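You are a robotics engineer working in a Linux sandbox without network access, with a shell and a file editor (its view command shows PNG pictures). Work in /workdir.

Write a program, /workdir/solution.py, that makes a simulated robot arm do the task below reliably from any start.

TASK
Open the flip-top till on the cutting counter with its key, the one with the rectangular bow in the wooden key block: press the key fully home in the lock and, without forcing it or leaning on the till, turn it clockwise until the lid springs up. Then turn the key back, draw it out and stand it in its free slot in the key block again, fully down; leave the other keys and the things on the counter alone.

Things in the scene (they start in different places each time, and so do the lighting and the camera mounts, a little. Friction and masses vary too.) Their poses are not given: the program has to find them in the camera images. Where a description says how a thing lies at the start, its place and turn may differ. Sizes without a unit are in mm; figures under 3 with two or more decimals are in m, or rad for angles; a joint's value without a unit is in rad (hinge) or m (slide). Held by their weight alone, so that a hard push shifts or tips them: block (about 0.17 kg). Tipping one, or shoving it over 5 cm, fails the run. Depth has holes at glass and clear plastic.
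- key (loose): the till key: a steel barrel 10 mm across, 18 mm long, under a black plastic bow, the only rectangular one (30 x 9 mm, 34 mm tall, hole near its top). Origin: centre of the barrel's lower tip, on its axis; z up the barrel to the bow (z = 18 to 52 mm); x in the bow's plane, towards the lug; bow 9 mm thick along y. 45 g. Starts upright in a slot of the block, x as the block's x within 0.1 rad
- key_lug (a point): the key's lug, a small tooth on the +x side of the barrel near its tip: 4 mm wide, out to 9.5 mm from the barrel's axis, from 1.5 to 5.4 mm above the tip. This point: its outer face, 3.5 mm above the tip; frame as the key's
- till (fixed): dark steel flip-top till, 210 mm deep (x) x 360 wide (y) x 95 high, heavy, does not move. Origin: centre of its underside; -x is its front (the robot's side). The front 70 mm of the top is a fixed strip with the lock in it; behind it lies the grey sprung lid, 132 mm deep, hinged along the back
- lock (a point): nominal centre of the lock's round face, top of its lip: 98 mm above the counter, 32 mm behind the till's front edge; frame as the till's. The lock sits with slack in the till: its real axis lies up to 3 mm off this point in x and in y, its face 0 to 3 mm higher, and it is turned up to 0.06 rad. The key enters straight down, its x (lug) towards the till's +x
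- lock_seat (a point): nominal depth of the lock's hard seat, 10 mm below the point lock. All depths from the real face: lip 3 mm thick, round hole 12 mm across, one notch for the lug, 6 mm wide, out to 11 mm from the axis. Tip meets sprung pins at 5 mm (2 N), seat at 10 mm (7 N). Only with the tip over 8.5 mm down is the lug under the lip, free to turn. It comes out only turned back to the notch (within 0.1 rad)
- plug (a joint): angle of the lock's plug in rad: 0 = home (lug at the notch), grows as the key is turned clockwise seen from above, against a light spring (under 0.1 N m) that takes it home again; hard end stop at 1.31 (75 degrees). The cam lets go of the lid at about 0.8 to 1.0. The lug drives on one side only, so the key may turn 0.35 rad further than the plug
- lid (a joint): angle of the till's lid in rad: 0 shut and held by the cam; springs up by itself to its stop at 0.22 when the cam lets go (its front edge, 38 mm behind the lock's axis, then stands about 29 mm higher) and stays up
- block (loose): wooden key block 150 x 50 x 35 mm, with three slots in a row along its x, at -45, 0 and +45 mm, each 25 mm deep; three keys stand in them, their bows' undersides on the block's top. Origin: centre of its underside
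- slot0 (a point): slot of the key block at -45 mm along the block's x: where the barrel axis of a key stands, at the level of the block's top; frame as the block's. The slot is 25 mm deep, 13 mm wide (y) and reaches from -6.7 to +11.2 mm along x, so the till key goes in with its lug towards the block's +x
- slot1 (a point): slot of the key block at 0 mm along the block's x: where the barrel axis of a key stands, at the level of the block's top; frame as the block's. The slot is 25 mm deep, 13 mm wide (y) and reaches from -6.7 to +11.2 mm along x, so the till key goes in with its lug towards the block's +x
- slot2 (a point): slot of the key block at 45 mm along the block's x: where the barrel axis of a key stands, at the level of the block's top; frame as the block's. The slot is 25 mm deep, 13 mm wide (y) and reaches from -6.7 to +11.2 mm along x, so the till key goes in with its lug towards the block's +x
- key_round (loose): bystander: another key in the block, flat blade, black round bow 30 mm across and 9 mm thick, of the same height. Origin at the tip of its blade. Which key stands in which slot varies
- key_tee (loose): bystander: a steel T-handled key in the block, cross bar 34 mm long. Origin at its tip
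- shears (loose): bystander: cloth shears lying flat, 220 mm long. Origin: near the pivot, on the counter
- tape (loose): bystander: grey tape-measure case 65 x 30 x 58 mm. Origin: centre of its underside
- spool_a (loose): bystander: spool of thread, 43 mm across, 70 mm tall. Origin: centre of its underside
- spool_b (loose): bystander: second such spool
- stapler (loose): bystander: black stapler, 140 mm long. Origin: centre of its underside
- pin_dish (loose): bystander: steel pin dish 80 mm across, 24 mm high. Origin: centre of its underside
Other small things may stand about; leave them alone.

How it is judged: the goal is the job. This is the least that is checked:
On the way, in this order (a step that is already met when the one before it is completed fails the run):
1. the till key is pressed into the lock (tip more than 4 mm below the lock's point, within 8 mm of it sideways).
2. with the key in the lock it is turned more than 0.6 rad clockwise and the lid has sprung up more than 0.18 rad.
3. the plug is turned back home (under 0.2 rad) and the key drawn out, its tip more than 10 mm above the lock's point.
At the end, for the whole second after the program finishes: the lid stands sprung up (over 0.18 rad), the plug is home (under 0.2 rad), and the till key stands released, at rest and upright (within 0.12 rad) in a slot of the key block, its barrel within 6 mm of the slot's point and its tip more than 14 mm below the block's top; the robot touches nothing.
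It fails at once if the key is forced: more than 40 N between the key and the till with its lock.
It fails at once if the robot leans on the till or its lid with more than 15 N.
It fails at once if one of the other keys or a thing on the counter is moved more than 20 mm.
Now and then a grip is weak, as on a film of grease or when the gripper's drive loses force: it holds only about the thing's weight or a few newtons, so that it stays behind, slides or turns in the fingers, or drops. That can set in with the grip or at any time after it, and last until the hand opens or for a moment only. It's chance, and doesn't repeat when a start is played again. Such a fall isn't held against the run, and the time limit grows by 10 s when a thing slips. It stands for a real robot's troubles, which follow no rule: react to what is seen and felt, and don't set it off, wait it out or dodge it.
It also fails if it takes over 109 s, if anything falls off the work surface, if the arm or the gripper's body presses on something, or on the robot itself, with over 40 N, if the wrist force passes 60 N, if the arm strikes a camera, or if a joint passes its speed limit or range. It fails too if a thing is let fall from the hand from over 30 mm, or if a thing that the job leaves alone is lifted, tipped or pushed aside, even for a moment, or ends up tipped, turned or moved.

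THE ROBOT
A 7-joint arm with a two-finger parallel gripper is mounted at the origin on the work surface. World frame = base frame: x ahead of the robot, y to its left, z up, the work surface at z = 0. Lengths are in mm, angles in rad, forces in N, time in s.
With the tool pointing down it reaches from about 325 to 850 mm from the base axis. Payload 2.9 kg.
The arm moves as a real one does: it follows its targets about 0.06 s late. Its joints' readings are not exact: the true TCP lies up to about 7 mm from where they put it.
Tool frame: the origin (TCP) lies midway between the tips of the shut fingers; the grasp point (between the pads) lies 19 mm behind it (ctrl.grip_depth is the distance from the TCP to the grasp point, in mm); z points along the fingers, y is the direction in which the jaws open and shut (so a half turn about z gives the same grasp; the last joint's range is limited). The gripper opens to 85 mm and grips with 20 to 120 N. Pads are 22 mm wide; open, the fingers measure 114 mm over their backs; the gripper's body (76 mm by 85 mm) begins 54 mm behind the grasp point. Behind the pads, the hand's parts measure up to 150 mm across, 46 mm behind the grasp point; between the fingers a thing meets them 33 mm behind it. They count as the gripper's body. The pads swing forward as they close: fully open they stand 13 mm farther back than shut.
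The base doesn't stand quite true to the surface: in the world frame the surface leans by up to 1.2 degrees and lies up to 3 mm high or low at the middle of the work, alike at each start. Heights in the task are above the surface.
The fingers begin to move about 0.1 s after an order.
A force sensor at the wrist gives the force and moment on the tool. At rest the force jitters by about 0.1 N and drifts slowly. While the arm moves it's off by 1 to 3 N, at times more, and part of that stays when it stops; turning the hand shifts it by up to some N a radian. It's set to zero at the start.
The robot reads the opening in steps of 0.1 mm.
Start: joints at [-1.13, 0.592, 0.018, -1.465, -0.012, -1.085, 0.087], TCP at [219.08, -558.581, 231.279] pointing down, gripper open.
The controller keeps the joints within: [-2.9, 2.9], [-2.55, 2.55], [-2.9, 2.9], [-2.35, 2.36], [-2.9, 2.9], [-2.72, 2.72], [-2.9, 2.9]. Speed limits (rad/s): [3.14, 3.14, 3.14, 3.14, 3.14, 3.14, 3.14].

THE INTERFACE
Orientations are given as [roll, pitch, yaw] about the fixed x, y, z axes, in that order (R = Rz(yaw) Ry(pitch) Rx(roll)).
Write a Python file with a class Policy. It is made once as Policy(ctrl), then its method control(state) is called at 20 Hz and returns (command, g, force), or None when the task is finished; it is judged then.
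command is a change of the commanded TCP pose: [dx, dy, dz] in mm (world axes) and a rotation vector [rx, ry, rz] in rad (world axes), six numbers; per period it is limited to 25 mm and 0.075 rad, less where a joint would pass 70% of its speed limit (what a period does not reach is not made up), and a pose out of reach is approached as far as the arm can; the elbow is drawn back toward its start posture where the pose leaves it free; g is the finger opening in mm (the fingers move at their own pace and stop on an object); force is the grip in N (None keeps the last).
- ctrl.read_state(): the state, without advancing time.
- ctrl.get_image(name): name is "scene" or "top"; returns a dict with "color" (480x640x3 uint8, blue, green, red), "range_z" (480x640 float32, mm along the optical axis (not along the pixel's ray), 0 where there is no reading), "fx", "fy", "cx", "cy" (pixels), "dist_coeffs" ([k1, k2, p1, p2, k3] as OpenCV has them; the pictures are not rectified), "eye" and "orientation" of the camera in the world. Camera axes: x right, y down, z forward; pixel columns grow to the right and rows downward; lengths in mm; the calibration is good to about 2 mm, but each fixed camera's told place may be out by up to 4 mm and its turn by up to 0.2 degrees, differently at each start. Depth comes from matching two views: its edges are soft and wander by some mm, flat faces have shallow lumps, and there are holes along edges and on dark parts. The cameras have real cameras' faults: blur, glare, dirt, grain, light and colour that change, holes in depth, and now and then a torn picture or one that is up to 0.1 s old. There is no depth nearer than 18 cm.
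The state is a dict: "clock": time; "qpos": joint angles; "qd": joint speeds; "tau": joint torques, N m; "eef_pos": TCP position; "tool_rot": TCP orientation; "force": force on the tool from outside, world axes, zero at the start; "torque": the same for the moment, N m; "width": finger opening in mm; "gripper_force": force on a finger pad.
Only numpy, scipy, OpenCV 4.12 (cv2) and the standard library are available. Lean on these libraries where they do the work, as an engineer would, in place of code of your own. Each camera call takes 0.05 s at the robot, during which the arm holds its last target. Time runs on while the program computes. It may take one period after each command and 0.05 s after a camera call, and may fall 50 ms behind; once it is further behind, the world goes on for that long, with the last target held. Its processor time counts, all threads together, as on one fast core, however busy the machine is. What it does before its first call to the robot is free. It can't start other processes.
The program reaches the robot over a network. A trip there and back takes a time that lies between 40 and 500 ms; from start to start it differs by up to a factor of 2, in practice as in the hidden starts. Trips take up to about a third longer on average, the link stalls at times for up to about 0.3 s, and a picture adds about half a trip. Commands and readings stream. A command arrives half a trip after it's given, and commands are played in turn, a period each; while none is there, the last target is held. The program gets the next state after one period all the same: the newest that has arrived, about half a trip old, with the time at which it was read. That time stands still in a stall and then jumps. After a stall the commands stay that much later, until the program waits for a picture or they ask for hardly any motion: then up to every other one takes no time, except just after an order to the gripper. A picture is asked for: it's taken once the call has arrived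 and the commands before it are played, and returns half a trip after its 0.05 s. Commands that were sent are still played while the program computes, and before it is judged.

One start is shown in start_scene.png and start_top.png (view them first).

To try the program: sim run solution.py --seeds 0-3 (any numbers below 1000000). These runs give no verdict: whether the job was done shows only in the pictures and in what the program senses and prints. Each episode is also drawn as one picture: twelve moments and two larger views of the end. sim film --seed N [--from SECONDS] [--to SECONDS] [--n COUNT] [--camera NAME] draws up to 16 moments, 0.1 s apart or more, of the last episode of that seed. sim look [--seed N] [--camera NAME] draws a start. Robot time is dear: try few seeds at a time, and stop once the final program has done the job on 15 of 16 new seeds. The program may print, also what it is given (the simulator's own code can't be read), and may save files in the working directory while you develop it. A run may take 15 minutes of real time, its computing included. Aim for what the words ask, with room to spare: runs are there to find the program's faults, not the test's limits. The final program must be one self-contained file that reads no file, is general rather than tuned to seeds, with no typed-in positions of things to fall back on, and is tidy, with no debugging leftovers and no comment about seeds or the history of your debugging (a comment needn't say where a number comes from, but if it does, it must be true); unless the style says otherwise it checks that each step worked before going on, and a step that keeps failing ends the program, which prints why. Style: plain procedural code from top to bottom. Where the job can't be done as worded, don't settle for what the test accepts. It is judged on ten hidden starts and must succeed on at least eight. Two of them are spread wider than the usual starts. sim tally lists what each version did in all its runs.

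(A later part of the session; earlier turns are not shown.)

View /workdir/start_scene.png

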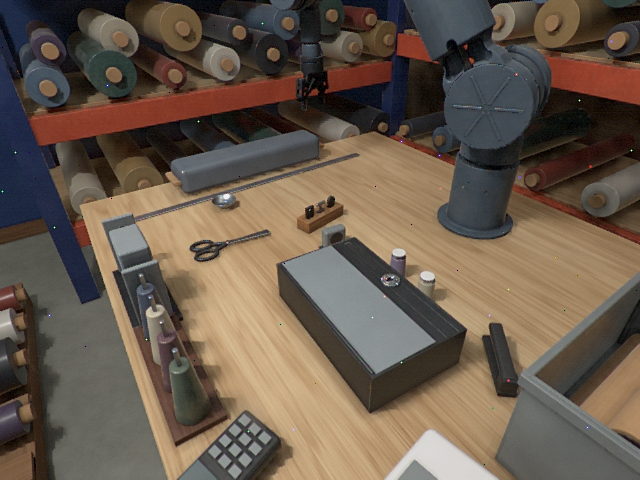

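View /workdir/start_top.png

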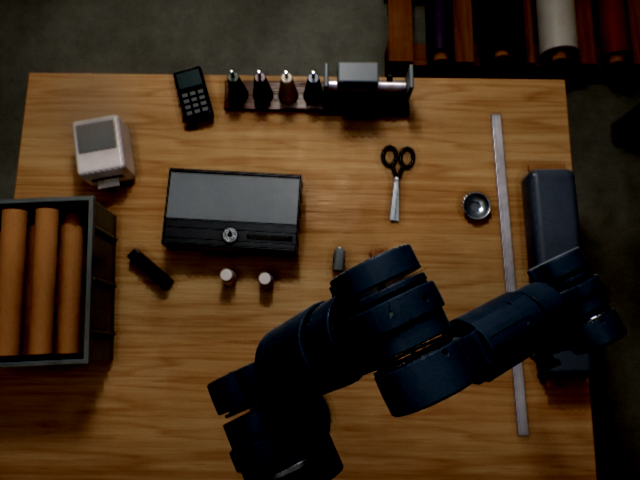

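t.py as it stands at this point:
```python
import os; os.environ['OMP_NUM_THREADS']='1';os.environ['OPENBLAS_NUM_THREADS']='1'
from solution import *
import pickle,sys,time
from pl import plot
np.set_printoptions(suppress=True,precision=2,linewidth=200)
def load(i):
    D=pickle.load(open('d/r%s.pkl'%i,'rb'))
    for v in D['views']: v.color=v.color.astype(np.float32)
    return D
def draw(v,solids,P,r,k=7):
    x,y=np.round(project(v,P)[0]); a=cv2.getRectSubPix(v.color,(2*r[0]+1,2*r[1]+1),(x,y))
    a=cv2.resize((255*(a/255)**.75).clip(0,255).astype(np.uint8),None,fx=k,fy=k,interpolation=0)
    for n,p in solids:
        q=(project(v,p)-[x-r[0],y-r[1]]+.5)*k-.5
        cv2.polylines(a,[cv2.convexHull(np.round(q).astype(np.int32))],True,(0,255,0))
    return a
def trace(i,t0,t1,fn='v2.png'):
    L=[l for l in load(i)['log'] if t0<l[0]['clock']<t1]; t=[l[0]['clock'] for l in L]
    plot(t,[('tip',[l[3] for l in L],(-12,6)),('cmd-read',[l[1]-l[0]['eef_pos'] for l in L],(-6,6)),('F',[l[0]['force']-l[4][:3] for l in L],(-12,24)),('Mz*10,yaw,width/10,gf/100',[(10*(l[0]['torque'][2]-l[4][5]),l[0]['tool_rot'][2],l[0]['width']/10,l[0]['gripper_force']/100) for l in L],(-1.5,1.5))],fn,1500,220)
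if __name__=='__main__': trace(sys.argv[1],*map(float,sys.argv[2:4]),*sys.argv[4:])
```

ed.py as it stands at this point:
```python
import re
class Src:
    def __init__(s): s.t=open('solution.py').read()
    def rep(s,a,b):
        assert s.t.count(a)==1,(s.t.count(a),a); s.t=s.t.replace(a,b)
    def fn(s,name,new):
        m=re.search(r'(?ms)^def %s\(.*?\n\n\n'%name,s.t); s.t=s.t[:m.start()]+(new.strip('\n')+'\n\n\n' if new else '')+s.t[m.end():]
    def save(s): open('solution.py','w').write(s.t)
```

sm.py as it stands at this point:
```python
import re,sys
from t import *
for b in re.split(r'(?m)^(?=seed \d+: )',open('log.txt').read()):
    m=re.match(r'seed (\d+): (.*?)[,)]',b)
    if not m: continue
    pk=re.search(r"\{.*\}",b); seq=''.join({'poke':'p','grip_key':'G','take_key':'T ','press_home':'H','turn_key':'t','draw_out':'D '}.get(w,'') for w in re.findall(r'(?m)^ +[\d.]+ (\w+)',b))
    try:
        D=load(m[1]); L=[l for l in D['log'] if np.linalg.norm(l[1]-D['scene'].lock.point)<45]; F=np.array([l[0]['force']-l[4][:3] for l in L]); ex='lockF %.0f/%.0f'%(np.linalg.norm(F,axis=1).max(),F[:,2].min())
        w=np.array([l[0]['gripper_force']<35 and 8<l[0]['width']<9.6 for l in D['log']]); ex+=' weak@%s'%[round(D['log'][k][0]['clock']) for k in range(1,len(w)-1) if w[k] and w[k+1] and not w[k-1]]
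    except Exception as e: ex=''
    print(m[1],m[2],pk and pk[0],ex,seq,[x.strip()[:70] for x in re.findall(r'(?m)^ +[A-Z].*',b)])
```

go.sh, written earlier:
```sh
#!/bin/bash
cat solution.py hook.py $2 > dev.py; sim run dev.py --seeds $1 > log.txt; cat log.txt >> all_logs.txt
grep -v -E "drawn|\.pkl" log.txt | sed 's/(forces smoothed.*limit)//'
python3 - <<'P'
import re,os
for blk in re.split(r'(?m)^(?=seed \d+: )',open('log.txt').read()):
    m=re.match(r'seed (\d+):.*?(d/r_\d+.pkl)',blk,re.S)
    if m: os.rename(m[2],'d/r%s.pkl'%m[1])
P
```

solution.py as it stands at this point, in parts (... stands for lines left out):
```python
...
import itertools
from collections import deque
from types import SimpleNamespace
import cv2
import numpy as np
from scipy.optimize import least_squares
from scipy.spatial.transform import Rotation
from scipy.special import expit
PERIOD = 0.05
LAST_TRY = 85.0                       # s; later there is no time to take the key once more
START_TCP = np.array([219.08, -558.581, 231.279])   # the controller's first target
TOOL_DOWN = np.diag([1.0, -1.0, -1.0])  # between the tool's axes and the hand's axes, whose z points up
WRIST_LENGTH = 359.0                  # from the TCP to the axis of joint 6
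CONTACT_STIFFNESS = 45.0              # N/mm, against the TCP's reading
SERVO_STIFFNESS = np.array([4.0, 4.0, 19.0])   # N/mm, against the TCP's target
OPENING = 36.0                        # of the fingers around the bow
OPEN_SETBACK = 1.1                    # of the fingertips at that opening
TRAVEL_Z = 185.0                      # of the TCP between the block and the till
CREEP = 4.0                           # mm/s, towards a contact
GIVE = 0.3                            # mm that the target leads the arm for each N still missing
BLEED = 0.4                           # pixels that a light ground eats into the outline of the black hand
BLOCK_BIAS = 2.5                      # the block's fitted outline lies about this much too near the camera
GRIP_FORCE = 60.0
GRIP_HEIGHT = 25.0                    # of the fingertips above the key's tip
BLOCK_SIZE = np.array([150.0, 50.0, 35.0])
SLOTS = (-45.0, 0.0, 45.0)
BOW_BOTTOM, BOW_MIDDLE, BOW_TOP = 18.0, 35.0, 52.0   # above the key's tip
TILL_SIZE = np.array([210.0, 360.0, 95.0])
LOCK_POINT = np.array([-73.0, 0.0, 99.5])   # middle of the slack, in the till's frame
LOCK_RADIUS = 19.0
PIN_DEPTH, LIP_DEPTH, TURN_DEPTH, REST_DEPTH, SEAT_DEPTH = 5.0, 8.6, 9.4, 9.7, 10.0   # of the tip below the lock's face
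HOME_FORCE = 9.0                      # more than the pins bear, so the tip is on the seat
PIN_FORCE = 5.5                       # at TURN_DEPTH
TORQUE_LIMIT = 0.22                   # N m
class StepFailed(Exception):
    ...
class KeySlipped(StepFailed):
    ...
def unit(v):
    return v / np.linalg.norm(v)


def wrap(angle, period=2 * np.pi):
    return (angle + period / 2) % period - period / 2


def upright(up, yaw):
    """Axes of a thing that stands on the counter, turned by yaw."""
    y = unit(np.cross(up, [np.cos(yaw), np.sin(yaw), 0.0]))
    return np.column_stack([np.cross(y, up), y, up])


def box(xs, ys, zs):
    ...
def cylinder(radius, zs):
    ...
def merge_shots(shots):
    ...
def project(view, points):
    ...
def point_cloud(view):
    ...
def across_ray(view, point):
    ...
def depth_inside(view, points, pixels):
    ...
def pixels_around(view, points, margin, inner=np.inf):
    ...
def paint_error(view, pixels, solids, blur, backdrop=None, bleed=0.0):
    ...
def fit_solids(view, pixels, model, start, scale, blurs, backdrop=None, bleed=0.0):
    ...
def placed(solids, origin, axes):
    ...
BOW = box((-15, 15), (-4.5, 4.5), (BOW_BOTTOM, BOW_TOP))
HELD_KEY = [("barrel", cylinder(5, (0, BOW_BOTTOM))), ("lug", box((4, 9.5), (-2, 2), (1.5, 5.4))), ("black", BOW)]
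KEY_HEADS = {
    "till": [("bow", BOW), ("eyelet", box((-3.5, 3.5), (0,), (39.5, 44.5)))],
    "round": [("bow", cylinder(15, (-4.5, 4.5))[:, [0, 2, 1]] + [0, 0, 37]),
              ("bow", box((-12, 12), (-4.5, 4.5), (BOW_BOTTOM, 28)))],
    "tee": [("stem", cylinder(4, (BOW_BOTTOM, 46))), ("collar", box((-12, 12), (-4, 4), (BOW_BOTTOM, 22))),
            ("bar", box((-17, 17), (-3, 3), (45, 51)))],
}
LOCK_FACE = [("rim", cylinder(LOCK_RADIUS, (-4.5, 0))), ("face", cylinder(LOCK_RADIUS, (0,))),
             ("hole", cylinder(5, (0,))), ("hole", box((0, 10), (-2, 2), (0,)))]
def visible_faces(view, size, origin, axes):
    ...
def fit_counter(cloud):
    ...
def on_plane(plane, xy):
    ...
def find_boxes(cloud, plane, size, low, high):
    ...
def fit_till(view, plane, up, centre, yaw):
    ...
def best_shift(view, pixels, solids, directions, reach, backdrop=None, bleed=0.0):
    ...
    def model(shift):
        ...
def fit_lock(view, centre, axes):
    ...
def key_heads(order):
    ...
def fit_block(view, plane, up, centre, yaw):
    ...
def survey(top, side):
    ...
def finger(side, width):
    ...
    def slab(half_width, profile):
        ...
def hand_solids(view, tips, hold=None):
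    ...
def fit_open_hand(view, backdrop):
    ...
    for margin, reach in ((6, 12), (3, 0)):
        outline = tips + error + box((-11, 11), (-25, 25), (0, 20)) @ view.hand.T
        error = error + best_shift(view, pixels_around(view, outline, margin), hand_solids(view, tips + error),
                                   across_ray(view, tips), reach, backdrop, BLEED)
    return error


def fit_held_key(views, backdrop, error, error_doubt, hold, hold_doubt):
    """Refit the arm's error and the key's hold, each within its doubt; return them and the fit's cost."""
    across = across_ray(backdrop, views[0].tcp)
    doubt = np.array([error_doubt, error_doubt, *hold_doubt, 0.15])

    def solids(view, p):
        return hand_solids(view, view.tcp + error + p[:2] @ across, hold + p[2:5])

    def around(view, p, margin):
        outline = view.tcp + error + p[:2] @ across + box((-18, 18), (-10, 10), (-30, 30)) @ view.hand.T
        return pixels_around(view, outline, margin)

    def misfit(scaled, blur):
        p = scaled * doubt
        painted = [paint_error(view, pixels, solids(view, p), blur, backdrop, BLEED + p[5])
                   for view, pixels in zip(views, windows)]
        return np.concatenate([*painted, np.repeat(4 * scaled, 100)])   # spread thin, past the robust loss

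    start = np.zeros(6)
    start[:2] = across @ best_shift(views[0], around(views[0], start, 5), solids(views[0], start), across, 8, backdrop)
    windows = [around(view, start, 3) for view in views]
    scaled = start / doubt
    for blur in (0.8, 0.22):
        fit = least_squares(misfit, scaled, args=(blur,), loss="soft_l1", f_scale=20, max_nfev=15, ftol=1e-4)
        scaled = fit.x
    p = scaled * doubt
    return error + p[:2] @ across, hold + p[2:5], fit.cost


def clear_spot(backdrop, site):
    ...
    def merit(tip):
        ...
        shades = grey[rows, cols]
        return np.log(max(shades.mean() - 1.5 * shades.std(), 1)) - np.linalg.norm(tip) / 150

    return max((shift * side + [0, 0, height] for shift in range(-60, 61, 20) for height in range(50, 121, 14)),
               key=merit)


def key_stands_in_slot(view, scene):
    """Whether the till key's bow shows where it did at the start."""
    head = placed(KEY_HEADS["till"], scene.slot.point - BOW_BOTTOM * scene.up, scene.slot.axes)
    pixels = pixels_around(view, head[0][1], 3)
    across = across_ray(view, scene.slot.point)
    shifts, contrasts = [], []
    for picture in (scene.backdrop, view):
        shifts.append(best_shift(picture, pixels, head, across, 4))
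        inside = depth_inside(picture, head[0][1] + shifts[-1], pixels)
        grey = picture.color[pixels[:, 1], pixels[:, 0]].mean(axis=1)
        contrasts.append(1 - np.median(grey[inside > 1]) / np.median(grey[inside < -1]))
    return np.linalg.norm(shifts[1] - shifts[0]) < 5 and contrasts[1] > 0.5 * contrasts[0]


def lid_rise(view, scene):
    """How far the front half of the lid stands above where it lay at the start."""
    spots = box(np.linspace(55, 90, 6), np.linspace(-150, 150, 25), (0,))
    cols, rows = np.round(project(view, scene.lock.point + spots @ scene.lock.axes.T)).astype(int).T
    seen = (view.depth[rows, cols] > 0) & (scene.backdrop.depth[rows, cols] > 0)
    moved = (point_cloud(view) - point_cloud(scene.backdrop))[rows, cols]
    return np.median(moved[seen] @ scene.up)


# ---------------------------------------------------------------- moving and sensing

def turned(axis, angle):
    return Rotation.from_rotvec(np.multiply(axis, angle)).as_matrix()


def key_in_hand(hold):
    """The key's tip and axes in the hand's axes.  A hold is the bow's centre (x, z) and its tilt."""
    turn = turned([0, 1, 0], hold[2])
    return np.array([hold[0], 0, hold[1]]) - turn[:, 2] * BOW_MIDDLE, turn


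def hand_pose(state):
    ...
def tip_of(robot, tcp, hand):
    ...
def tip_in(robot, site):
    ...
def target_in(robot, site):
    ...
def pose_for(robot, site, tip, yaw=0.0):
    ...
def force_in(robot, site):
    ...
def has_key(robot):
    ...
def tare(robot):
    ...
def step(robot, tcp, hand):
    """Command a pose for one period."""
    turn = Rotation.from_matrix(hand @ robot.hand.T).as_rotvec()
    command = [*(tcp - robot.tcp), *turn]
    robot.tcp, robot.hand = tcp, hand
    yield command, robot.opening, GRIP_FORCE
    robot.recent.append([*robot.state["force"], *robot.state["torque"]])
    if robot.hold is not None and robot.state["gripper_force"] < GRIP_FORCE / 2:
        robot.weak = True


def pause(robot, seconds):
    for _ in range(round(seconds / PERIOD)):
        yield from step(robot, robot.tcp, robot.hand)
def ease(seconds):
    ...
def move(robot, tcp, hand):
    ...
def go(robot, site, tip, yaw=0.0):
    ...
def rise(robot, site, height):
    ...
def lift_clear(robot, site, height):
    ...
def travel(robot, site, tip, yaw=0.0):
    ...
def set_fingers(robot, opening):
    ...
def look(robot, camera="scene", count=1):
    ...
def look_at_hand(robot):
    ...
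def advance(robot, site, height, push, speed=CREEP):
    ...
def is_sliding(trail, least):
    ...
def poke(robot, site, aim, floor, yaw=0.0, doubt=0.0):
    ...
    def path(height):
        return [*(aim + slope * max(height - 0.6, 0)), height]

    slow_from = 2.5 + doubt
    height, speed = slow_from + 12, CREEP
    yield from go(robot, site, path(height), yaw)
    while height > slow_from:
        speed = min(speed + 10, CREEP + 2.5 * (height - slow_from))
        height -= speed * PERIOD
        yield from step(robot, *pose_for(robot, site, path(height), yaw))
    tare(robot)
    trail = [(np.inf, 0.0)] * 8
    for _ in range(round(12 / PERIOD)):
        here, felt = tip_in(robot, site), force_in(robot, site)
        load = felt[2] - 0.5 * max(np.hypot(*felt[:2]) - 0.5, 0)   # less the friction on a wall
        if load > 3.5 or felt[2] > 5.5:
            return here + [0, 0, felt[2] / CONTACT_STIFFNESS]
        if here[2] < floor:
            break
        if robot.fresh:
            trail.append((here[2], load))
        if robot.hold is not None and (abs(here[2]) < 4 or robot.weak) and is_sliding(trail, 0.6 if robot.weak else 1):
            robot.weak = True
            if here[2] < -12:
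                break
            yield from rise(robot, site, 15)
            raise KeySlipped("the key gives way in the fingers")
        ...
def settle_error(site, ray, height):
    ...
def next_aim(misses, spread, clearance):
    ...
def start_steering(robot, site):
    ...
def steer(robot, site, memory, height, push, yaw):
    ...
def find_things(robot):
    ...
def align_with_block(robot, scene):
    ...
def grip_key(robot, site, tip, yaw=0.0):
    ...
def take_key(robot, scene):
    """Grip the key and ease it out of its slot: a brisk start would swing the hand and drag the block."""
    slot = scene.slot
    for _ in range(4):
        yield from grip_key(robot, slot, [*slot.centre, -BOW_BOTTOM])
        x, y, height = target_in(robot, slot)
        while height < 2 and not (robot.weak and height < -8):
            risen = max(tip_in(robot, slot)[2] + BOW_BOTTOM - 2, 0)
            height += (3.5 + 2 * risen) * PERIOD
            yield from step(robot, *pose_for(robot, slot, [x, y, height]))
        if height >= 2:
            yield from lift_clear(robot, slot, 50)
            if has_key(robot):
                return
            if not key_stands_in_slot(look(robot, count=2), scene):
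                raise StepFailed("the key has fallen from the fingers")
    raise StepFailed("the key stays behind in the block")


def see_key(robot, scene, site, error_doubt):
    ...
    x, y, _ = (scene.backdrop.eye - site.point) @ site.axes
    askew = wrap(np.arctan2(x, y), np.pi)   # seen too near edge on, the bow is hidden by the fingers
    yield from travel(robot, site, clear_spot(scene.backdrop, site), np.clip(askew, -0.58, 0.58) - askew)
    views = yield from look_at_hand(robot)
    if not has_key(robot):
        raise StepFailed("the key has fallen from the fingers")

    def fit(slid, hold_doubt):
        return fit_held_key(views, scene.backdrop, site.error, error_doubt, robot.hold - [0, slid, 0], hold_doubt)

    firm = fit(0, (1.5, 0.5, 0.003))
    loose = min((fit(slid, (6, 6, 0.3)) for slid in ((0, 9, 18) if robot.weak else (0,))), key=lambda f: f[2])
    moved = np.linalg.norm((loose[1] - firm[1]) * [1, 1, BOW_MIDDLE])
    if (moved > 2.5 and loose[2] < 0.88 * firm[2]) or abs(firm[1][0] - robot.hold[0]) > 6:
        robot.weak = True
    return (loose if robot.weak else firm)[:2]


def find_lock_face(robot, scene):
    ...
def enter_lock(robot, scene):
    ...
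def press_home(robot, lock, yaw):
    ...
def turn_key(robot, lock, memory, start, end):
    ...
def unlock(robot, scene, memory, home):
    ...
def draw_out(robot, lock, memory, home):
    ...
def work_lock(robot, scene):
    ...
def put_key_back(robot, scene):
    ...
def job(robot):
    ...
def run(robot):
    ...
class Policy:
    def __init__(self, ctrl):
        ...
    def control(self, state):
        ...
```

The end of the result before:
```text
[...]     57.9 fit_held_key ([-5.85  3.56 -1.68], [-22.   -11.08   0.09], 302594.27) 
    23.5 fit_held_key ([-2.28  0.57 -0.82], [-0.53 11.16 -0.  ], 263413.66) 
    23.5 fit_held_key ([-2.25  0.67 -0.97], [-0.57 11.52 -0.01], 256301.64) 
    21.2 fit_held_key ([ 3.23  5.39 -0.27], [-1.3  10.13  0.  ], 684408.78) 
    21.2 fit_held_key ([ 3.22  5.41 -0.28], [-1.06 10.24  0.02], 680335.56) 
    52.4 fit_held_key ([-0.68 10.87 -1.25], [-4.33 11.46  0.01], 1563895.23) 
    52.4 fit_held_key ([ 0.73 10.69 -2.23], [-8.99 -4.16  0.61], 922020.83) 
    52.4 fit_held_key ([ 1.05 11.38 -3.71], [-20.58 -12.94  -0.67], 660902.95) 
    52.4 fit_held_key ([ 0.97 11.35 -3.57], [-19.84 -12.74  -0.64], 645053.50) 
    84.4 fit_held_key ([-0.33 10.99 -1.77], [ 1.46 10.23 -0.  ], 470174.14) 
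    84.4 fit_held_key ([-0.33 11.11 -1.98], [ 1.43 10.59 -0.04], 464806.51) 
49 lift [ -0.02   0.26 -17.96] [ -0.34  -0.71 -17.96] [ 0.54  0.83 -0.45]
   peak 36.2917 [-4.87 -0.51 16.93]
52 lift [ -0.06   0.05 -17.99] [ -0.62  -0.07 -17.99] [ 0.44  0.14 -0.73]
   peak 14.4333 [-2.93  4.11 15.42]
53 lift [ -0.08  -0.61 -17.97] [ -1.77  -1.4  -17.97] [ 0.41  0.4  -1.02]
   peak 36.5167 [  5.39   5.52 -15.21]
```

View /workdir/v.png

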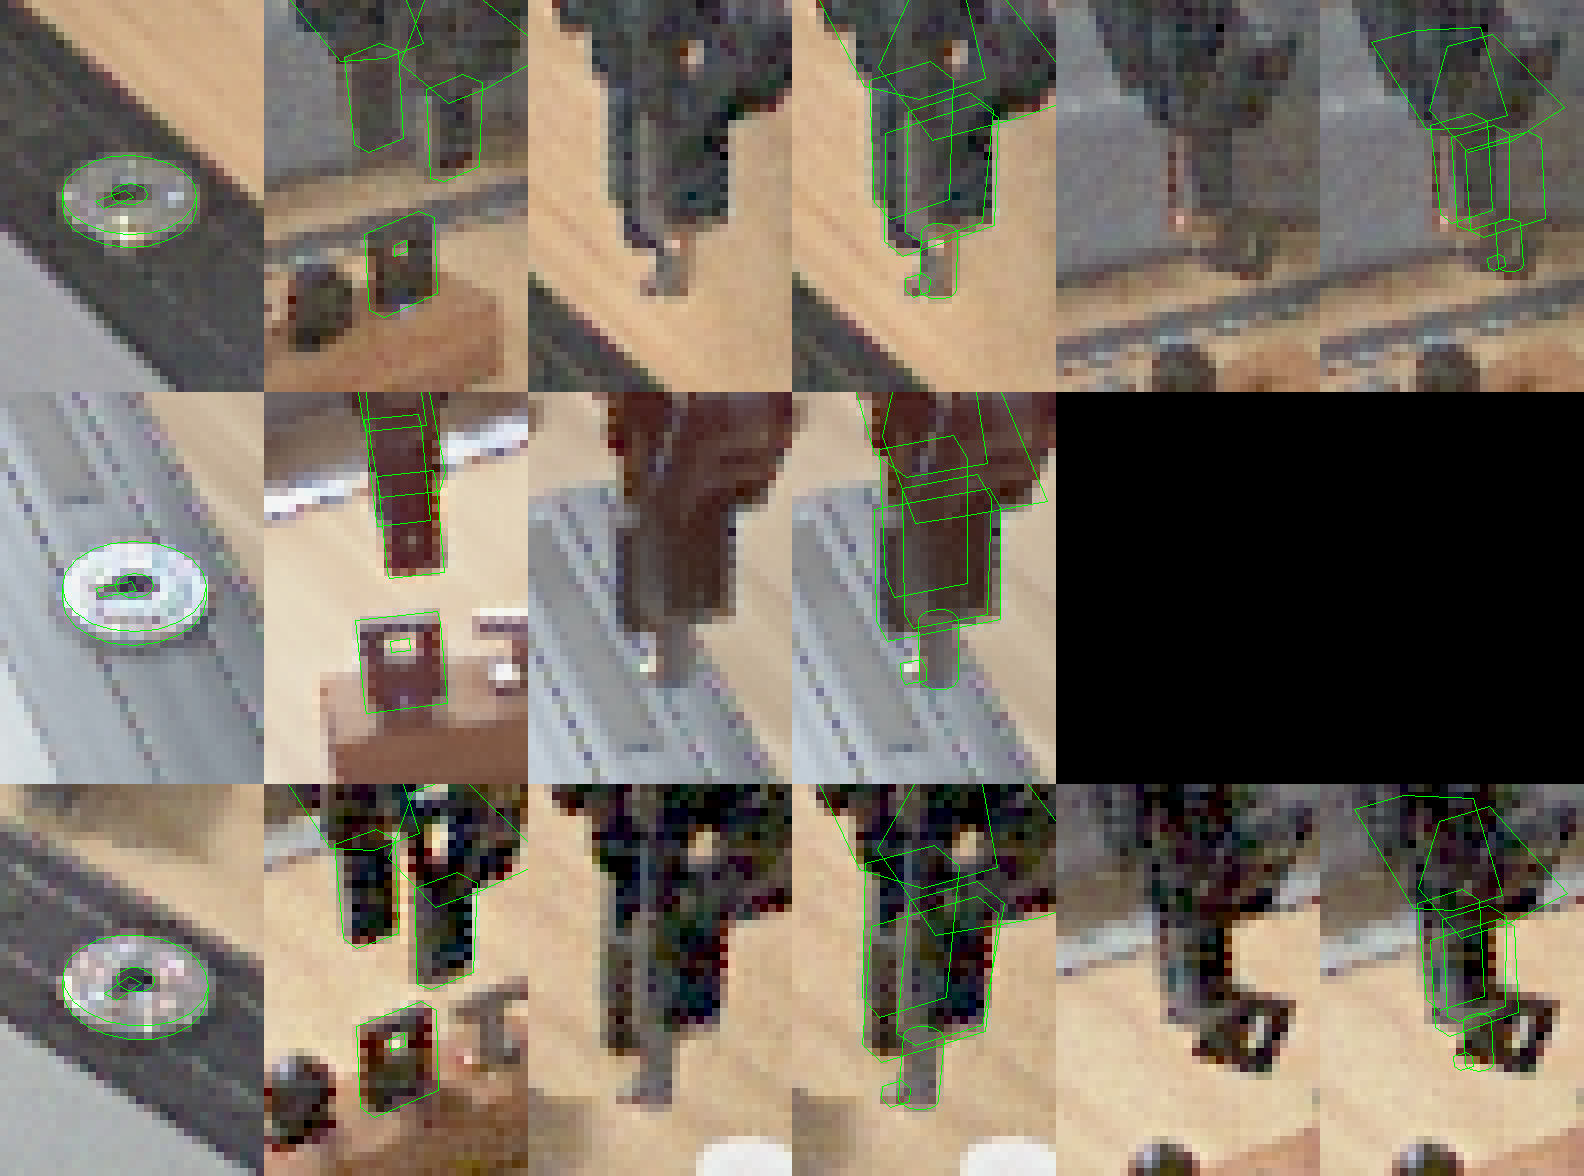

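```bash
cd /workdir && python3 - <<'E'
from t import *
R=[]
for i in (53,49):
    D=load(i); sc=D['scene']; ks=[k for k,v in enumerate(D['views']) if v.width>30 and v.t>50]
    R.append(np.hstack([draw(v,placed(KEY_HEADS['till'],sc.slot.point-18*sc.up,sc.slot.axes),sc.slot.point,(35,28),7) for v in (sc.backdrop,D['views'][ks[0]],D['views'][-1])]))
cv2.imwrite('v.png',np.vstack(R))
E
sim film --seed 52 --from 48 --to 53 --n 6; ls -t pics | head -3
```

View /workdir/v.png

```text
picture: /workdir/pics/part_2_52.png
part_2_52.png
film_99_53.png
film_99_52.png
```

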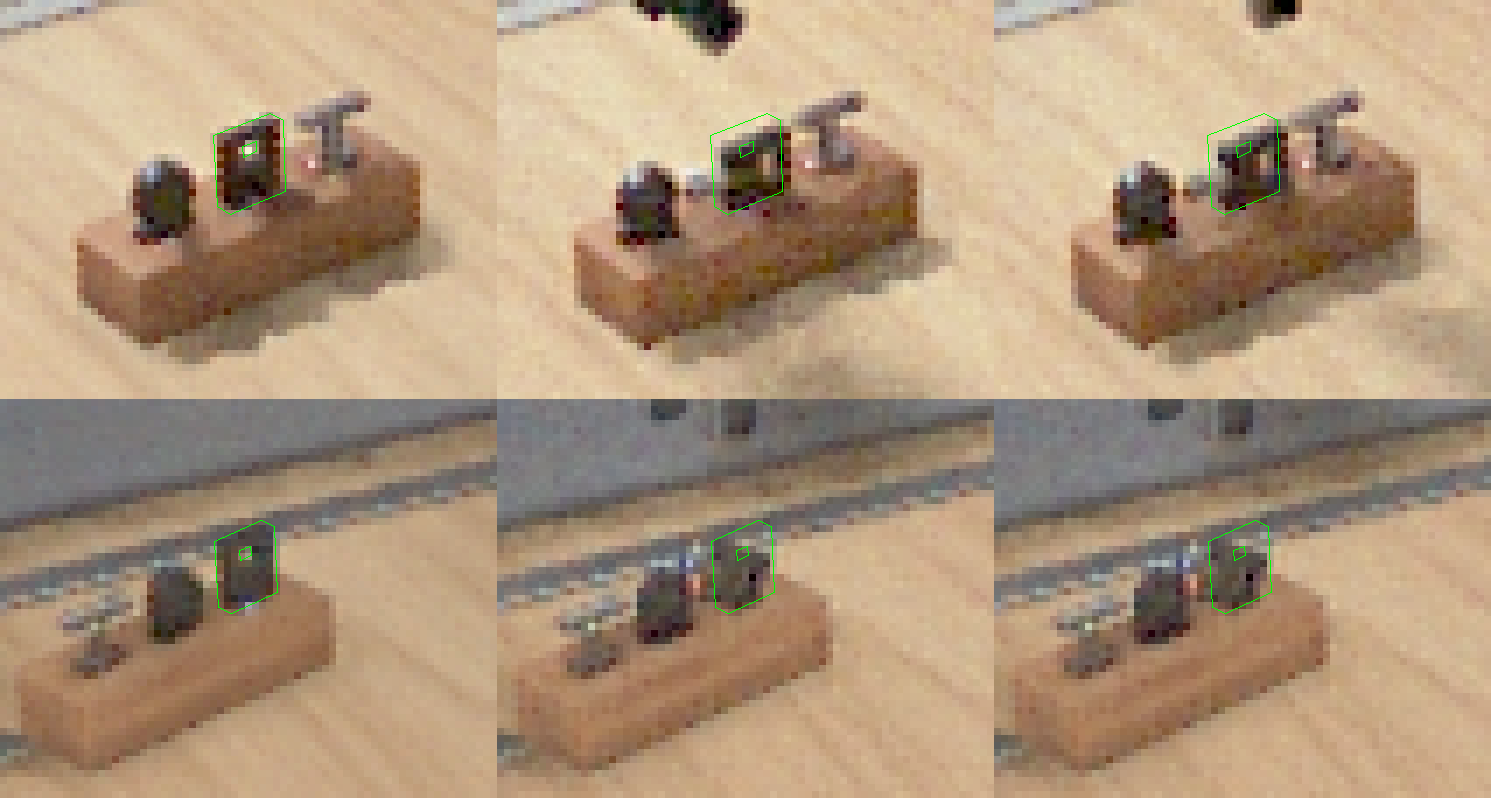

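```bash
cd /workdir && cat > fc.py <<'E'
from t import *
import glob,re
def errs(view,scene):
    origin=scene.slot.point+(BOW_MIDDLE-BOW_BOTTOM)*scene.up
    base=placed(KEY_HEADS['till'],[0,0,-BOW_MIDDLE],np.eye(3))
    heads=[placed(base,origin,scene.slot.axes@turned([0,1,0],a)) for a in (0,np.pi/2,-np.pi/2)]
    pixels=pixels_around(view,heads[0][0][1],3); across=across_ray(view,origin); out=[]
    for h in heads:
        sh=best_shift(view,pixels,h,across,4); out.append(np.sqrt(np.mean(paint_error(view,pixels,placed(h,sh,np.eye(3)),.3)**2)))
    c=project(view,heads[0][0][1]); lo=c.min(0).astype(int)-1; hi=c.max(0).astype(int)+3
    up=lambda a:cv2.resize(cv2.GaussianBlur(a.astype(np.float32).mean(2),(0,0),.6),None,fx=3,fy=3,interpolation=cv2.INTER_CUBIC)
    n=cv2.matchTemplate(up(view.color[lo[1]-1:hi[1]+1,lo[0]-2:hi[0]+2]),up(scene.backdrop.color[lo[1]:hi[1],lo[0]:hi[0]]),cv2.TM_CCOEFF_NORMED).max()
    return round(min(out[1:])/out[0],3),round(n,3),(across@best_shift(view,pixels,heads[0],across,4))
for i in range(0,54):
    try: D=load(i)
    except Exception: continue
    v=D['views'][-1]
    if v.width>30 and v.t>50:
        a,b=errs(D['scene'].backdrop,D['scene']),errs(v,D['scene']); print(i,a[0],b[:2],(b[2]-a[2]).round(1))
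E
python3 fc.py
```

```text
0 1.393 (np.float64(1.332), np.float32(0.974)) [ 0.3 -1.7]
1 1.412 (np.float64(1.322), np.float32(0.985)) [-0.2 -1. ]
2 1.589 (np.float64(1.489), np.float32(0.971)) [-0.6 -3.9]
3 1.514 (np.float64(1.366), np.float32(0.961)) [ 0.5 -1.5]
4 1.534 (np.float64(1.512), np.float32(0.992)) [-1.1 -3.1]
5 1.422 (np.float64(1.343), np.float32(0.978)) [-0.7 -2.6]
6 1.49 (np.float64(1.514), np.float32(0.992)) [-0.2 -0.8]
7 1.359 (np.float64(1.309), np.float32(0.99)) [ 0.2 -1.4]
8 1.333 (np.float64(1.363), np.float32(0.981)) [ 0.5 -1.9]
9 1.161 (np.float64(1.209), np.float32(0.983)) [ 1.1 -1.5]
10 1.209 (np.float64(1.24), np.float32(0.91)) [-0.2 -1. ]
11 1.564 (np.float64(1.631), np.float32(0.99)) [-1.4 -1.2]
12 1.515 (np.float64(1.528), np.float32(0.99)) [ 0.6 -1.1]
13 1.4 (np.float64(1.435), np.float32(0.987)) [-0.9 -0.2]
14 1.478 (np.float64(1.34), np.float32(0.981)) [ 2.4 -0.2]
15 1.547 (np.float64(1.546), np.float32(0.992)) [-3.1  0.3]
16 1.295 (np.float64(1.361), np.float32(0.966)) [-1.8  0.1]
17 1.297 (np.float64(1.435), np.float32(0.987)) [-0.6  0.1]
18 1.189 (np.float64(1.19), np.float32(0.987)) [-2.6  0.1]
19 1.458 (np.float64(1.51), np.float32(0.99)) [-0.3 -1.7]
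20 1.136 (np.float64(1.21), np.float32(0.99)) [-0.1 -0.4]
21 1.678 (np.float64(1.588), np.float32(0.992)) [-0.8  0.4]
22 1.385 (np.float64(1.339), np.float32(0.99)) [-0.3 -0.2]
23 1.676 (np.float64(1.67), np.float32(0.992)) [-0.4  0.5]
24 1.489 (np.float64(1.538), np.float32(0.978)) [-2.5  0.6]
25 1.3 (np.float64(1.358), np.float32(0.993)) [-1.5 -0. ]
26 1.606 (np.float64(1.637), np.float32(0.956)) [-0.4  0.2]
27 1.375 (np.float64(1.418), np.float32(0.993)) [-1.1  0.5]
28 1.322 (np.float64(1.272), np.float32(0.989)) [ 0.8 -0.5]
29 1.548 (np.float64(1.466), np.float32(0.958)) [-2.1  2.9]
30 1.53 (np.float64(1.631), np.float32(0.987)) [-0.7 -1.3]
31 1.456 (np.float64(1.598), np.float32(0.981)) [-1.4 -0.5]
32 1.317 (np.float64(1.413), np.float32(0.988)) [-2.4 -0.7]
33 1.685 (np.float64(1.433), np.float32(0.948)) [-1.1  0.2]
34 1.357 (np.float64(1.387), np.float32(0.981)) [-1.3 -1.4]
35 1.234 (np.float64(1.149), np.float32(0.98)) [-0.1 -1. ]
36 1.317 (np.float64(1.343), np.float32(0.99)) [ 0.1 -0.5]
37 1.447 (np.float64(1.426), np.float32(0.988)) [-1.4  0.3]
38 1.697 (np.float64(1.642), np.float32(0.987)) [-1.7  0.7]
39 1.715 (np.float64(1.714), np.float32(0.992)) [-1.9  0.3]
40 1.453 (np.float64(1.422), np.float32(0.99)) [-1.4  0.1]
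41 1.416 (np.float64(1.411), np.float32(0.987)) [-1.9 -0.4]
42 1.273 (np.float64(1.305), np.float32(0.991)) [-0.6 -0.8]
43 1.715 (np.float64(1.557), np.float32(0.97)) [-0.8  0.4]
44 1.444 (np.float64(1.398), np.float32(0.97)) [-1.7  1. ]
45 1.254 (np.float64(1.168), np.float32(0.96)) [-2.4 -0. ]
47 1.513 (np.float64(1.563), np.float32(0.991)) [-4.7  0.5]
48 1.498 (np.float64(1.447), np.float32(0.982)) [-0.6  0.4]
49 1.165 (np.float64(1.01), np.float32(0.793)) [-3.2  0.3]
50 1.392 (np.float64(1.359), np.float32(0.991)) [ 0.1 -0.5]
51 1.184 (np.float64(1.237), np.float32(0.978)) [-0.9  0.7]
53 1.406 (np.float64(1.036), np.float32(0.916)) [ 5.1 -3.8]
```

```bash
cd /workdir && python3 - <<'E'
from ed import *
s=Src()
s.fn('key_stands_in_slot','''
def key_stands_in_slot(view, scene):
    """Whether the till key's bow shows where it did at the start, with its eyelet uppermost."""
    centre = scene.slot.point + (BOW_MIDDLE - BOW_BOTTOM) * scene.up
    head = placed(KEY_HEADS["till"], [0, 0, -BOW_MIDDLE], np.eye(3))
    standing, *toppled = [placed(head, centre, scene.slot.axes @ turned([0, 1, 0], tilt))
                          for tilt in (0, np.pi / 2, -np.pi / 2)]
    pixels = pixels_around(view, standing[0][1], 3)

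    def fit(picture, solids):
        shift = best_shift(picture, pixels, solids, across_ray(view, centre), 4)
        return shift, np.linalg.norm(paint_error(picture, pixels, placed(solids, shift, np.eye(3)), 0.3))

    shifts, signs = [], []
    for picture in (scene.backdrop, view):
        shift, error = fit(picture, standing)
        inside = depth_inside(picture, standing[0][1] + shift, pixels)
        grey = picture.color[pixels[:, 1], pixels[:, 0]].mean(axis=1)
        darkness = 1 - np.median(grey[inside > 1]) / np.median(grey[inside < -1])
        uprightness = min(fit(picture, solids)[1] for solids in toppled) / error - 1
        shifts.append(shift)
        signs.append(np.array([darkness, uprightness]))
    return np.linalg.norm(shifts[1] - shifts[0]) < 6 and all(signs[1] > 0.35 * signs[0])
''')
s.rep('''        robot.weak = True
    return (loose if robot.weak else firm)[:2]
''','''        robot.weak = True
    error, hold, _ = loose if robot.weak else firm
    if abs(hold[0]) > 17 or abs(hold[2]) > 0.7:
        raise StepFailed("the key has swung too far round in the fingers to be stood up again")
    return error, hold
''')
# geometry helper belongs with the geometry
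t='''def turned(axis, angle):
    return Rotation.from_rotvec(np.multiply(axis, angle)).as_matrix()


'''
s.rep(t,''); s.rep('def upright(up',t+'def upright(up')
s.save()
E
cat > fc2.py <<'E'
from t import *
for i in map(int,sys.argv[1:]):
    try: D=load(i)
    except Exception: continue
    v=D['views'][-1]; sc=D['scene']
    if not(v.width>30 and v.t>50): continue
    # shift of the round key (stands for the block)
    best=None
    for dx in(-90,-45,45,90):
        h=placed(KEY_HEADS['round'],sc.slot.point+sc.slot.axes@[dx,0,-18],sc.slot.axes); px=pixels_around(v,h[0][1],2)
        g=sc.backdrop.color[px[:,1],px[:,0]].mean(1); ins=depth_inside(v,h[0][1],px); c=np.median(g[ins>1])/np.median(g[ins<-1])
        if best is None or c<best[0]: best=c,h,px
    _,h,px=best; a=across_ray(v,sc.slot.point)
    print(i,key_stands_in_slot(v,sc),(a@(best_shift(v,px,h,a,4)-best_shift(sc.backdrop,px,h,a,4))).round(1),'empty:',[bool(key_stands_in_slot(w,sc)) for w in D['views'] if w.width<12][:4])
E
python3 fc2.py $(seq 28 53)
```

```text
28 True [ 0.4 -0.2] empty: [False, False, False, False]
29 True [0.4 0.5] empty: [False, False, False, False]
30 True [-0.5 -1.7] empty: [False, False, False, False]
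31 True [-0.4 -0.4] empty: [False, False, False, False]
32 True [-0.5 -0.2] empty: [False, False, False, False]
33 True [-0.2 -0.5] empty: [False, False, False, False]
34 True [-0.7 -2.3] empty: [False, False, False, False]
35 True [-2.1 -0.7] empty: [False, False, False, False]
36 True [-0.3 -0.1] empty: [False, False, False, False]
37 True [-0.9  0.5] empty: [False, False, False, False]
38 True [-0.9 -0.9] empty: [False, False, False, False]
39 True [-0.5  0. ] empty: [False, False, False, False]
40 True [-2.1  0.4] empty: [False, False, False, False]
41 True [-0.5 -0.6] empty: [False, False, False, False]
42 True [ 0.1 -0.8] empty: [False, False, False, False]
43 True [-0.6 -0.2] empty: [False, False, False, False]
44 True [-0.9  1. ] empty: [False, False, False, False]
45 True [-0.4  0.4] empty: [False, False, False, False]
47 True [-3.6 -0.2] empty: [False, False, False, False]
48 True [-0.5  0.2] empty: [False, False, False, False]
49 False [-3.3 -1.6] empty: [False, False, False, False]
50 True [ 0.2 -0.3] empty: [False, False, False, False]
51 True [-0.4  0.3] empty: [False, False, False, False]
53 False [-5.6 -2.4] empty: [False, False, False, False]
```

```bash
cd /workdir && cat > mf.py <<'E'
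from t import *
from multiprocessing import Pool
def f(i):
    try: D=load(i)
    except Exception: return ''
    sc=D['scene']; seen=set(); o=[]
    for n,t,k,hold,es,el in D['calls']:
        if n!='fit_held_key' or k in seen: continue
        v=D['views'][k-1]; seen.add(k); free=np.linalg.norm(v.tcp-sc.lock.point)<190
        F=[fit_held_key(D['views'][k-2:k],sc.backdrop,el if free else es,4 if free else .7,hold-[0,s,0],d) for s,d in[(0,(1.5,.5,.003))]+[(s,(6,6,.3)) for s in(0,9,18)]]
        b=min(F[1:],key=lambda x:x[2]); o.append('%s %.2f'%((b[1]-F[0][1]).round(2),b[2]/F[0][2]))
    return '%d %s'%(i,' | '.join(o))
if __name__=='__main__':
    cv2.setNumThreads(1)
    print('\n'.join(Pool(4).map(f,range(24,54))))
E
OMP_NUM_THREADS=1 OPENBLAS_NUM_THREADS=1 python3 mf.py
```

```text
24 [-0.15  0.42 -0.01] 0.98 | [-0.06 -1.12  0.  ] 0.89
25 [0.19 0.13 0.01] 0.98 | [ 0.33 -0.28  0.01] 0.99
26 [ 0.73 -0.07  0.02] 0.85 | [-0.04 -0.22  0.  ] 0.99
27 [0.09 0.04 0.01] 1.00 | [ 0.01 -0.59 -0.01] 1.00
28 [0.09 0.17 0.  ] 0.99 | [-0.   -0.44 -0.  ] 0.99
29 [0.1  0.01 0.01] 1.00 | [0.28 0.34 0.01] 0.75
30 [-0.1   0.17 -0.01] 0.99 | [ 0.28 -1.41 -0.  ] 0.98
31 [-0.04  0.01 -0.01] 1.00 | [ 0.15 -0.04  0.02] 0.99
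32 [-0.16 -0.19 -0.01] 0.99 | [-0.04  0.25 -0.01] 0.99
33 [0.   0.19 0.  ] 0.98 | [ 0.24 -0.52  0.01] 0.92
34 [ 0.38 -0.33  0.01] 0.99 | [ 0.26 -0.03  0.01] 1.00
35 [0.06 0.12 0.  ] 0.99 | [ 0.49 -0.43  0.01] 0.66
36 [-0.15  0.11 -0.01] 1.00 | [-0.42 -0.49 -0.05] 0.71
37 [-0.01 -0.14  0.  ] 0.99 | [-0.17  0.79 -0.01] 0.98
38 [ 0.01  0.19 -0.  ] 0.99 | [ 0.06 -0.6   0.01] 0.98
39 [0.03 0.34 0.01] 0.99 | [-0.02 -0.36 -0.  ] 0.99
40 [-0.    0.14 -0.  ] 0.99 | [-0.35 -0.65 -0.01] 0.59
41 [0.21 0.07 0.01] 1.00 | [-0.09 -0.47 -0.  ] 1.00
42 [0.23 0.25 0.01] 1.00 | [-0.2  -0.78 -0.02] 0.99
43 [0.3  0.02 0.01] 0.88 | [ 0.09 -0.29  0.01] 0.91
44 [0.11 0.26 0.01] 0.99 | [-2.15  6.81 -0.26] 0.79
45 [-0.3  -0.17 -0.02] 0.99 | [0.73 1.19 0.05] 0.93
46 [0.  0.1 0. ] 1.00 | [0.21 0.1  0.01] 1.00 | [-0.08  0.12 -0.02] 0.98
47 [0.18 0.34 0.01] 0.99 | [-0.58 -0.63 -0.05] 0.94 | [-0.05  0.46 -0.01] 0.99 | [-0.08 -0.5  -0.01] 0.99
48 [0.25 0.24 0.02] 0.99 | [-0.26  6.31 -0.07] 0.82
49 [0.09 0.1  0.01] 0.99 | [ -6.36 -20.85   0.09] 0.60
50 [0.35 0.49 0.01] 0.94 | [0.3  0.68 0.02] 0.97 | [0.14 0.14 0.01] 0.98 | [ 0.09 -0.1   0.  ] 1.00
51 [-0.15  0.08 -0.01] 1.00 | [0.21 0.02 0.01] 1.00 | [-0.12  0.01 -0.  ] 1.00 | [0.47 0.16 0.02] 1.00
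52 [-0.04  0.36 -0.01] 0.97
53 [0.23 0.1  0.02] 0.99 | [-16.05 -24.37  -0.66] 0.41 | [-0.03  0.35 -0.04] 0.99
```

```bash
cd /workdir && python3 - <<'E'
from ed import *
s=Src()
s.rep('''def fit_held_key(views, backdrop, error, error_doubt, hold, hold_doubt):
    """Refit the arm's error and the key's hold, each within its doubt; return them and the fit's cost."""
''','''def fit_held_key(views, backdrop, error, error_doubt, hold, hold_doubt, slid):
    """Refit the arm's error and the key's hold, each within its doubt; return them and the fit's cost.

    The fit starts from a key that has slid down in the fingers by `slid`.
    """
''')
s.rep('''    scaled = start / doubt
''','''    start[3] = -slid
    scaled = start / doubt
''')
s.rep('''
    def fit(slid, hold_doubt):
        return fit_held_key(views, scene.backdrop, site.error, error_doubt, robot.hold - [0, slid, 0], hold_doubt)

    firm = fit(0, (1.5, 0.5, 0.003))
    loose = min((fit(slid, (6, 6, 0.3)) for slid in ((0, 9, 18) if robot.weak else (0,))), key=lambda f: f[2])
''','''    known = views, scene.backdrop, site.error, error_doubt, robot.hold
    firm = fit_held_key(*known, (1.5, 0.5, 0.003), 0)
    loose = min((fit_held_key(*known, (6, 6, 0.3), slid) for slid in ((0, 9, 18) if robot.weak else (0,))),
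                key=lambda fit: fit[2])
''')
s.save()
E
cat > i2.py <<'E'

_lr=lid_rise; N=[0]
def lid_rise(*a):
    N[0]+=1; r=_lr(*a); return 0 if N[0]==1 else r
_ul=unlock
def unlock(robot,scene,memory,home):
    return (yield from _ul(robot,scene,memory,home-0.18))
_do=draw_out
def draw_out(robot,lock,memory,home):
    return (yield from _do(robot,lock,memory,home-0.18))
E
./go.sh 54-56 i2.py | grep -v fit_held; python3 sm.py
```

```text
seed 54: ran (65.02 s, 1.54 s of it while the program computed)
  peaks : {'wrist_N': 19.35, 'joint_speed': 0.31}
  printed:
    2.8 survey ns lock [512.6  183.82 106.66] slot [ 449.36 -248.53   34.65]
    11.7 poke [0.01 0.   1.92] 
    11.7 settle_error None [-4.72 -3.47  1.19]
    13.0 grip_key None 
    16.1 take_key None 
    24.3 poke [-4.62  5.14 -0.72] 
    24.3 settle_error None [-1.56 -5.27  1.66]
    27.5 poke [ 0.36  0.15 -3.61] 
    30.1 press_home True tip [ -0.1   -0.03 -10.16] F [-0.68  0.25  9.25]
    37.7 turn_key -1.25 tip [ 0.06 -1.51 -8.6 ] F [-1.3   2.18  4.09]
    38.0 lid_rise 18.59 
    41.0 turn_key -1.42 tip [-0.45  0.07 -9.19] F [ -1.23 -12.53   7.88]
    41.3 lid_rise 18.81 
    47.8 turn_key -0.18 tip [-0.2  -1.35 -8.91] F [1.39 4.88 4.87]
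    49.7 draw_out None 
    61.1 poke [  0.47   0.4  -18.7 ] 
    The lid is up and the key stands in its slot.
seed 55: ran (74.37 s, 1.46 s of it while the program computed)
  peaks : {'wrist_N': 22.24, 'joint_speed': 0.4}
  printed:
    3.5 survey ns lock [611.63  90.65 103.83] slot [ 503.43 -367.82   30.64]
    14.5 poke [ 0.01 -0.03 -1.34] 
    14.5 settle_error None [ 2.15  3.21 -0.75]
    15.9 grip_key None 
    19.2 take_key None 
    27.6 poke [-6.08  2.7   3.  ] 
    27.6 settle_error None [ 3.07 -3.43 -2.66]
    30.0 poke [-0.07  0.12 -0.09] 
    34.0 poke [-0.29 -1.32 -3.84] 
    36.7 press_home True tip [ -0.2   -1.38 -10.07] F [ 0.41 -0.25  9.47]
    44.3 turn_key -1.25 tip [ 0.25 -1.84 -8.43] F [4.34 1.1  2.8 ]
    44.8 lid_rise 17.86 
    47.8 turn_key -1.42 tip [ 2.03 -1.22 -8.79] F [-2.99 -8.9   8.24]
    48.2 lid_rise 18.02 
    54.8 turn_key -0.18 tip [ 0.18 -1.78 -9.39] F [-0.29  1.18  6.16]
    57.3 draw_out None 
    70.0 poke [  0.36  -0.63 -17.26] 
    The lid is up and the key stands in its slot.
seed 56: ran (67.03 s, 1.46 s of it while the program computed)
  peaks : {'wrist_N': 22.97, 'joint_speed': 0.31}
  printed:
    3.4 survey ns lock [538.74 -14.22 101.56] slot [ 396.25 -374.15   30.26]
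    13.5 poke [-0.13  0.06 -1.25] 
    13.5 settle_error None [-1.9   5.42 -0.96]
    15.0 grip_key None 
    18.3 take_key None 
    25.1 poke [-6.51  4.51  2.47] 
    25.1 settle_error None [-1.32 -0.84 -2.3 ]
    28.4 poke [-0.54  0.01 -4.41] 
    31.0 press_home True tip [  0.02  -0.46 -10.13] F [-0.17  0.29  9.32]
    38.7 turn_key -1.25 tip [ 0.7  -1.05 -8.21] F [ 4.9   1.36 -3.83]
    39.1 lid_rise 17.58 
    42.1 turn_key -1.42 tip [ 1.7  -0.26 -8.93] F [-4.03 -6.34  7.59]
    42.5 lid_rise 17.51 
    49.0 turn_key -0.18 tip [-0.01 -0.91 -9.16] F [0.71 4.83 5.48]
    51.3 draw_out None 
    62.7 poke [  0.15   0.25 -17.02] 
    The lid is up and the key stands in its slot.
3 run
54 ran (65.02 s {'wrist_N': 19.35, 'joint_speed': 0.31} lockF 20/-9 weak@[] pGT ppHtttD p ['The lid is up and the key stands in its slot.']
55 ran (74.37 s {'wrist_N': 22.24, 'joint_speed': 0.4} lockF 24/-9 weak@[] pGT pppHtttD p ['The lid is up and the key stands in its slot.']
56 ran (67.03 s {'wrist_N': 22.97, 'joint_speed': 0.31} lockF 23/-17 weak@[] pGT ppHtttD p ['The lid is up and the key stands in its slot.']
```

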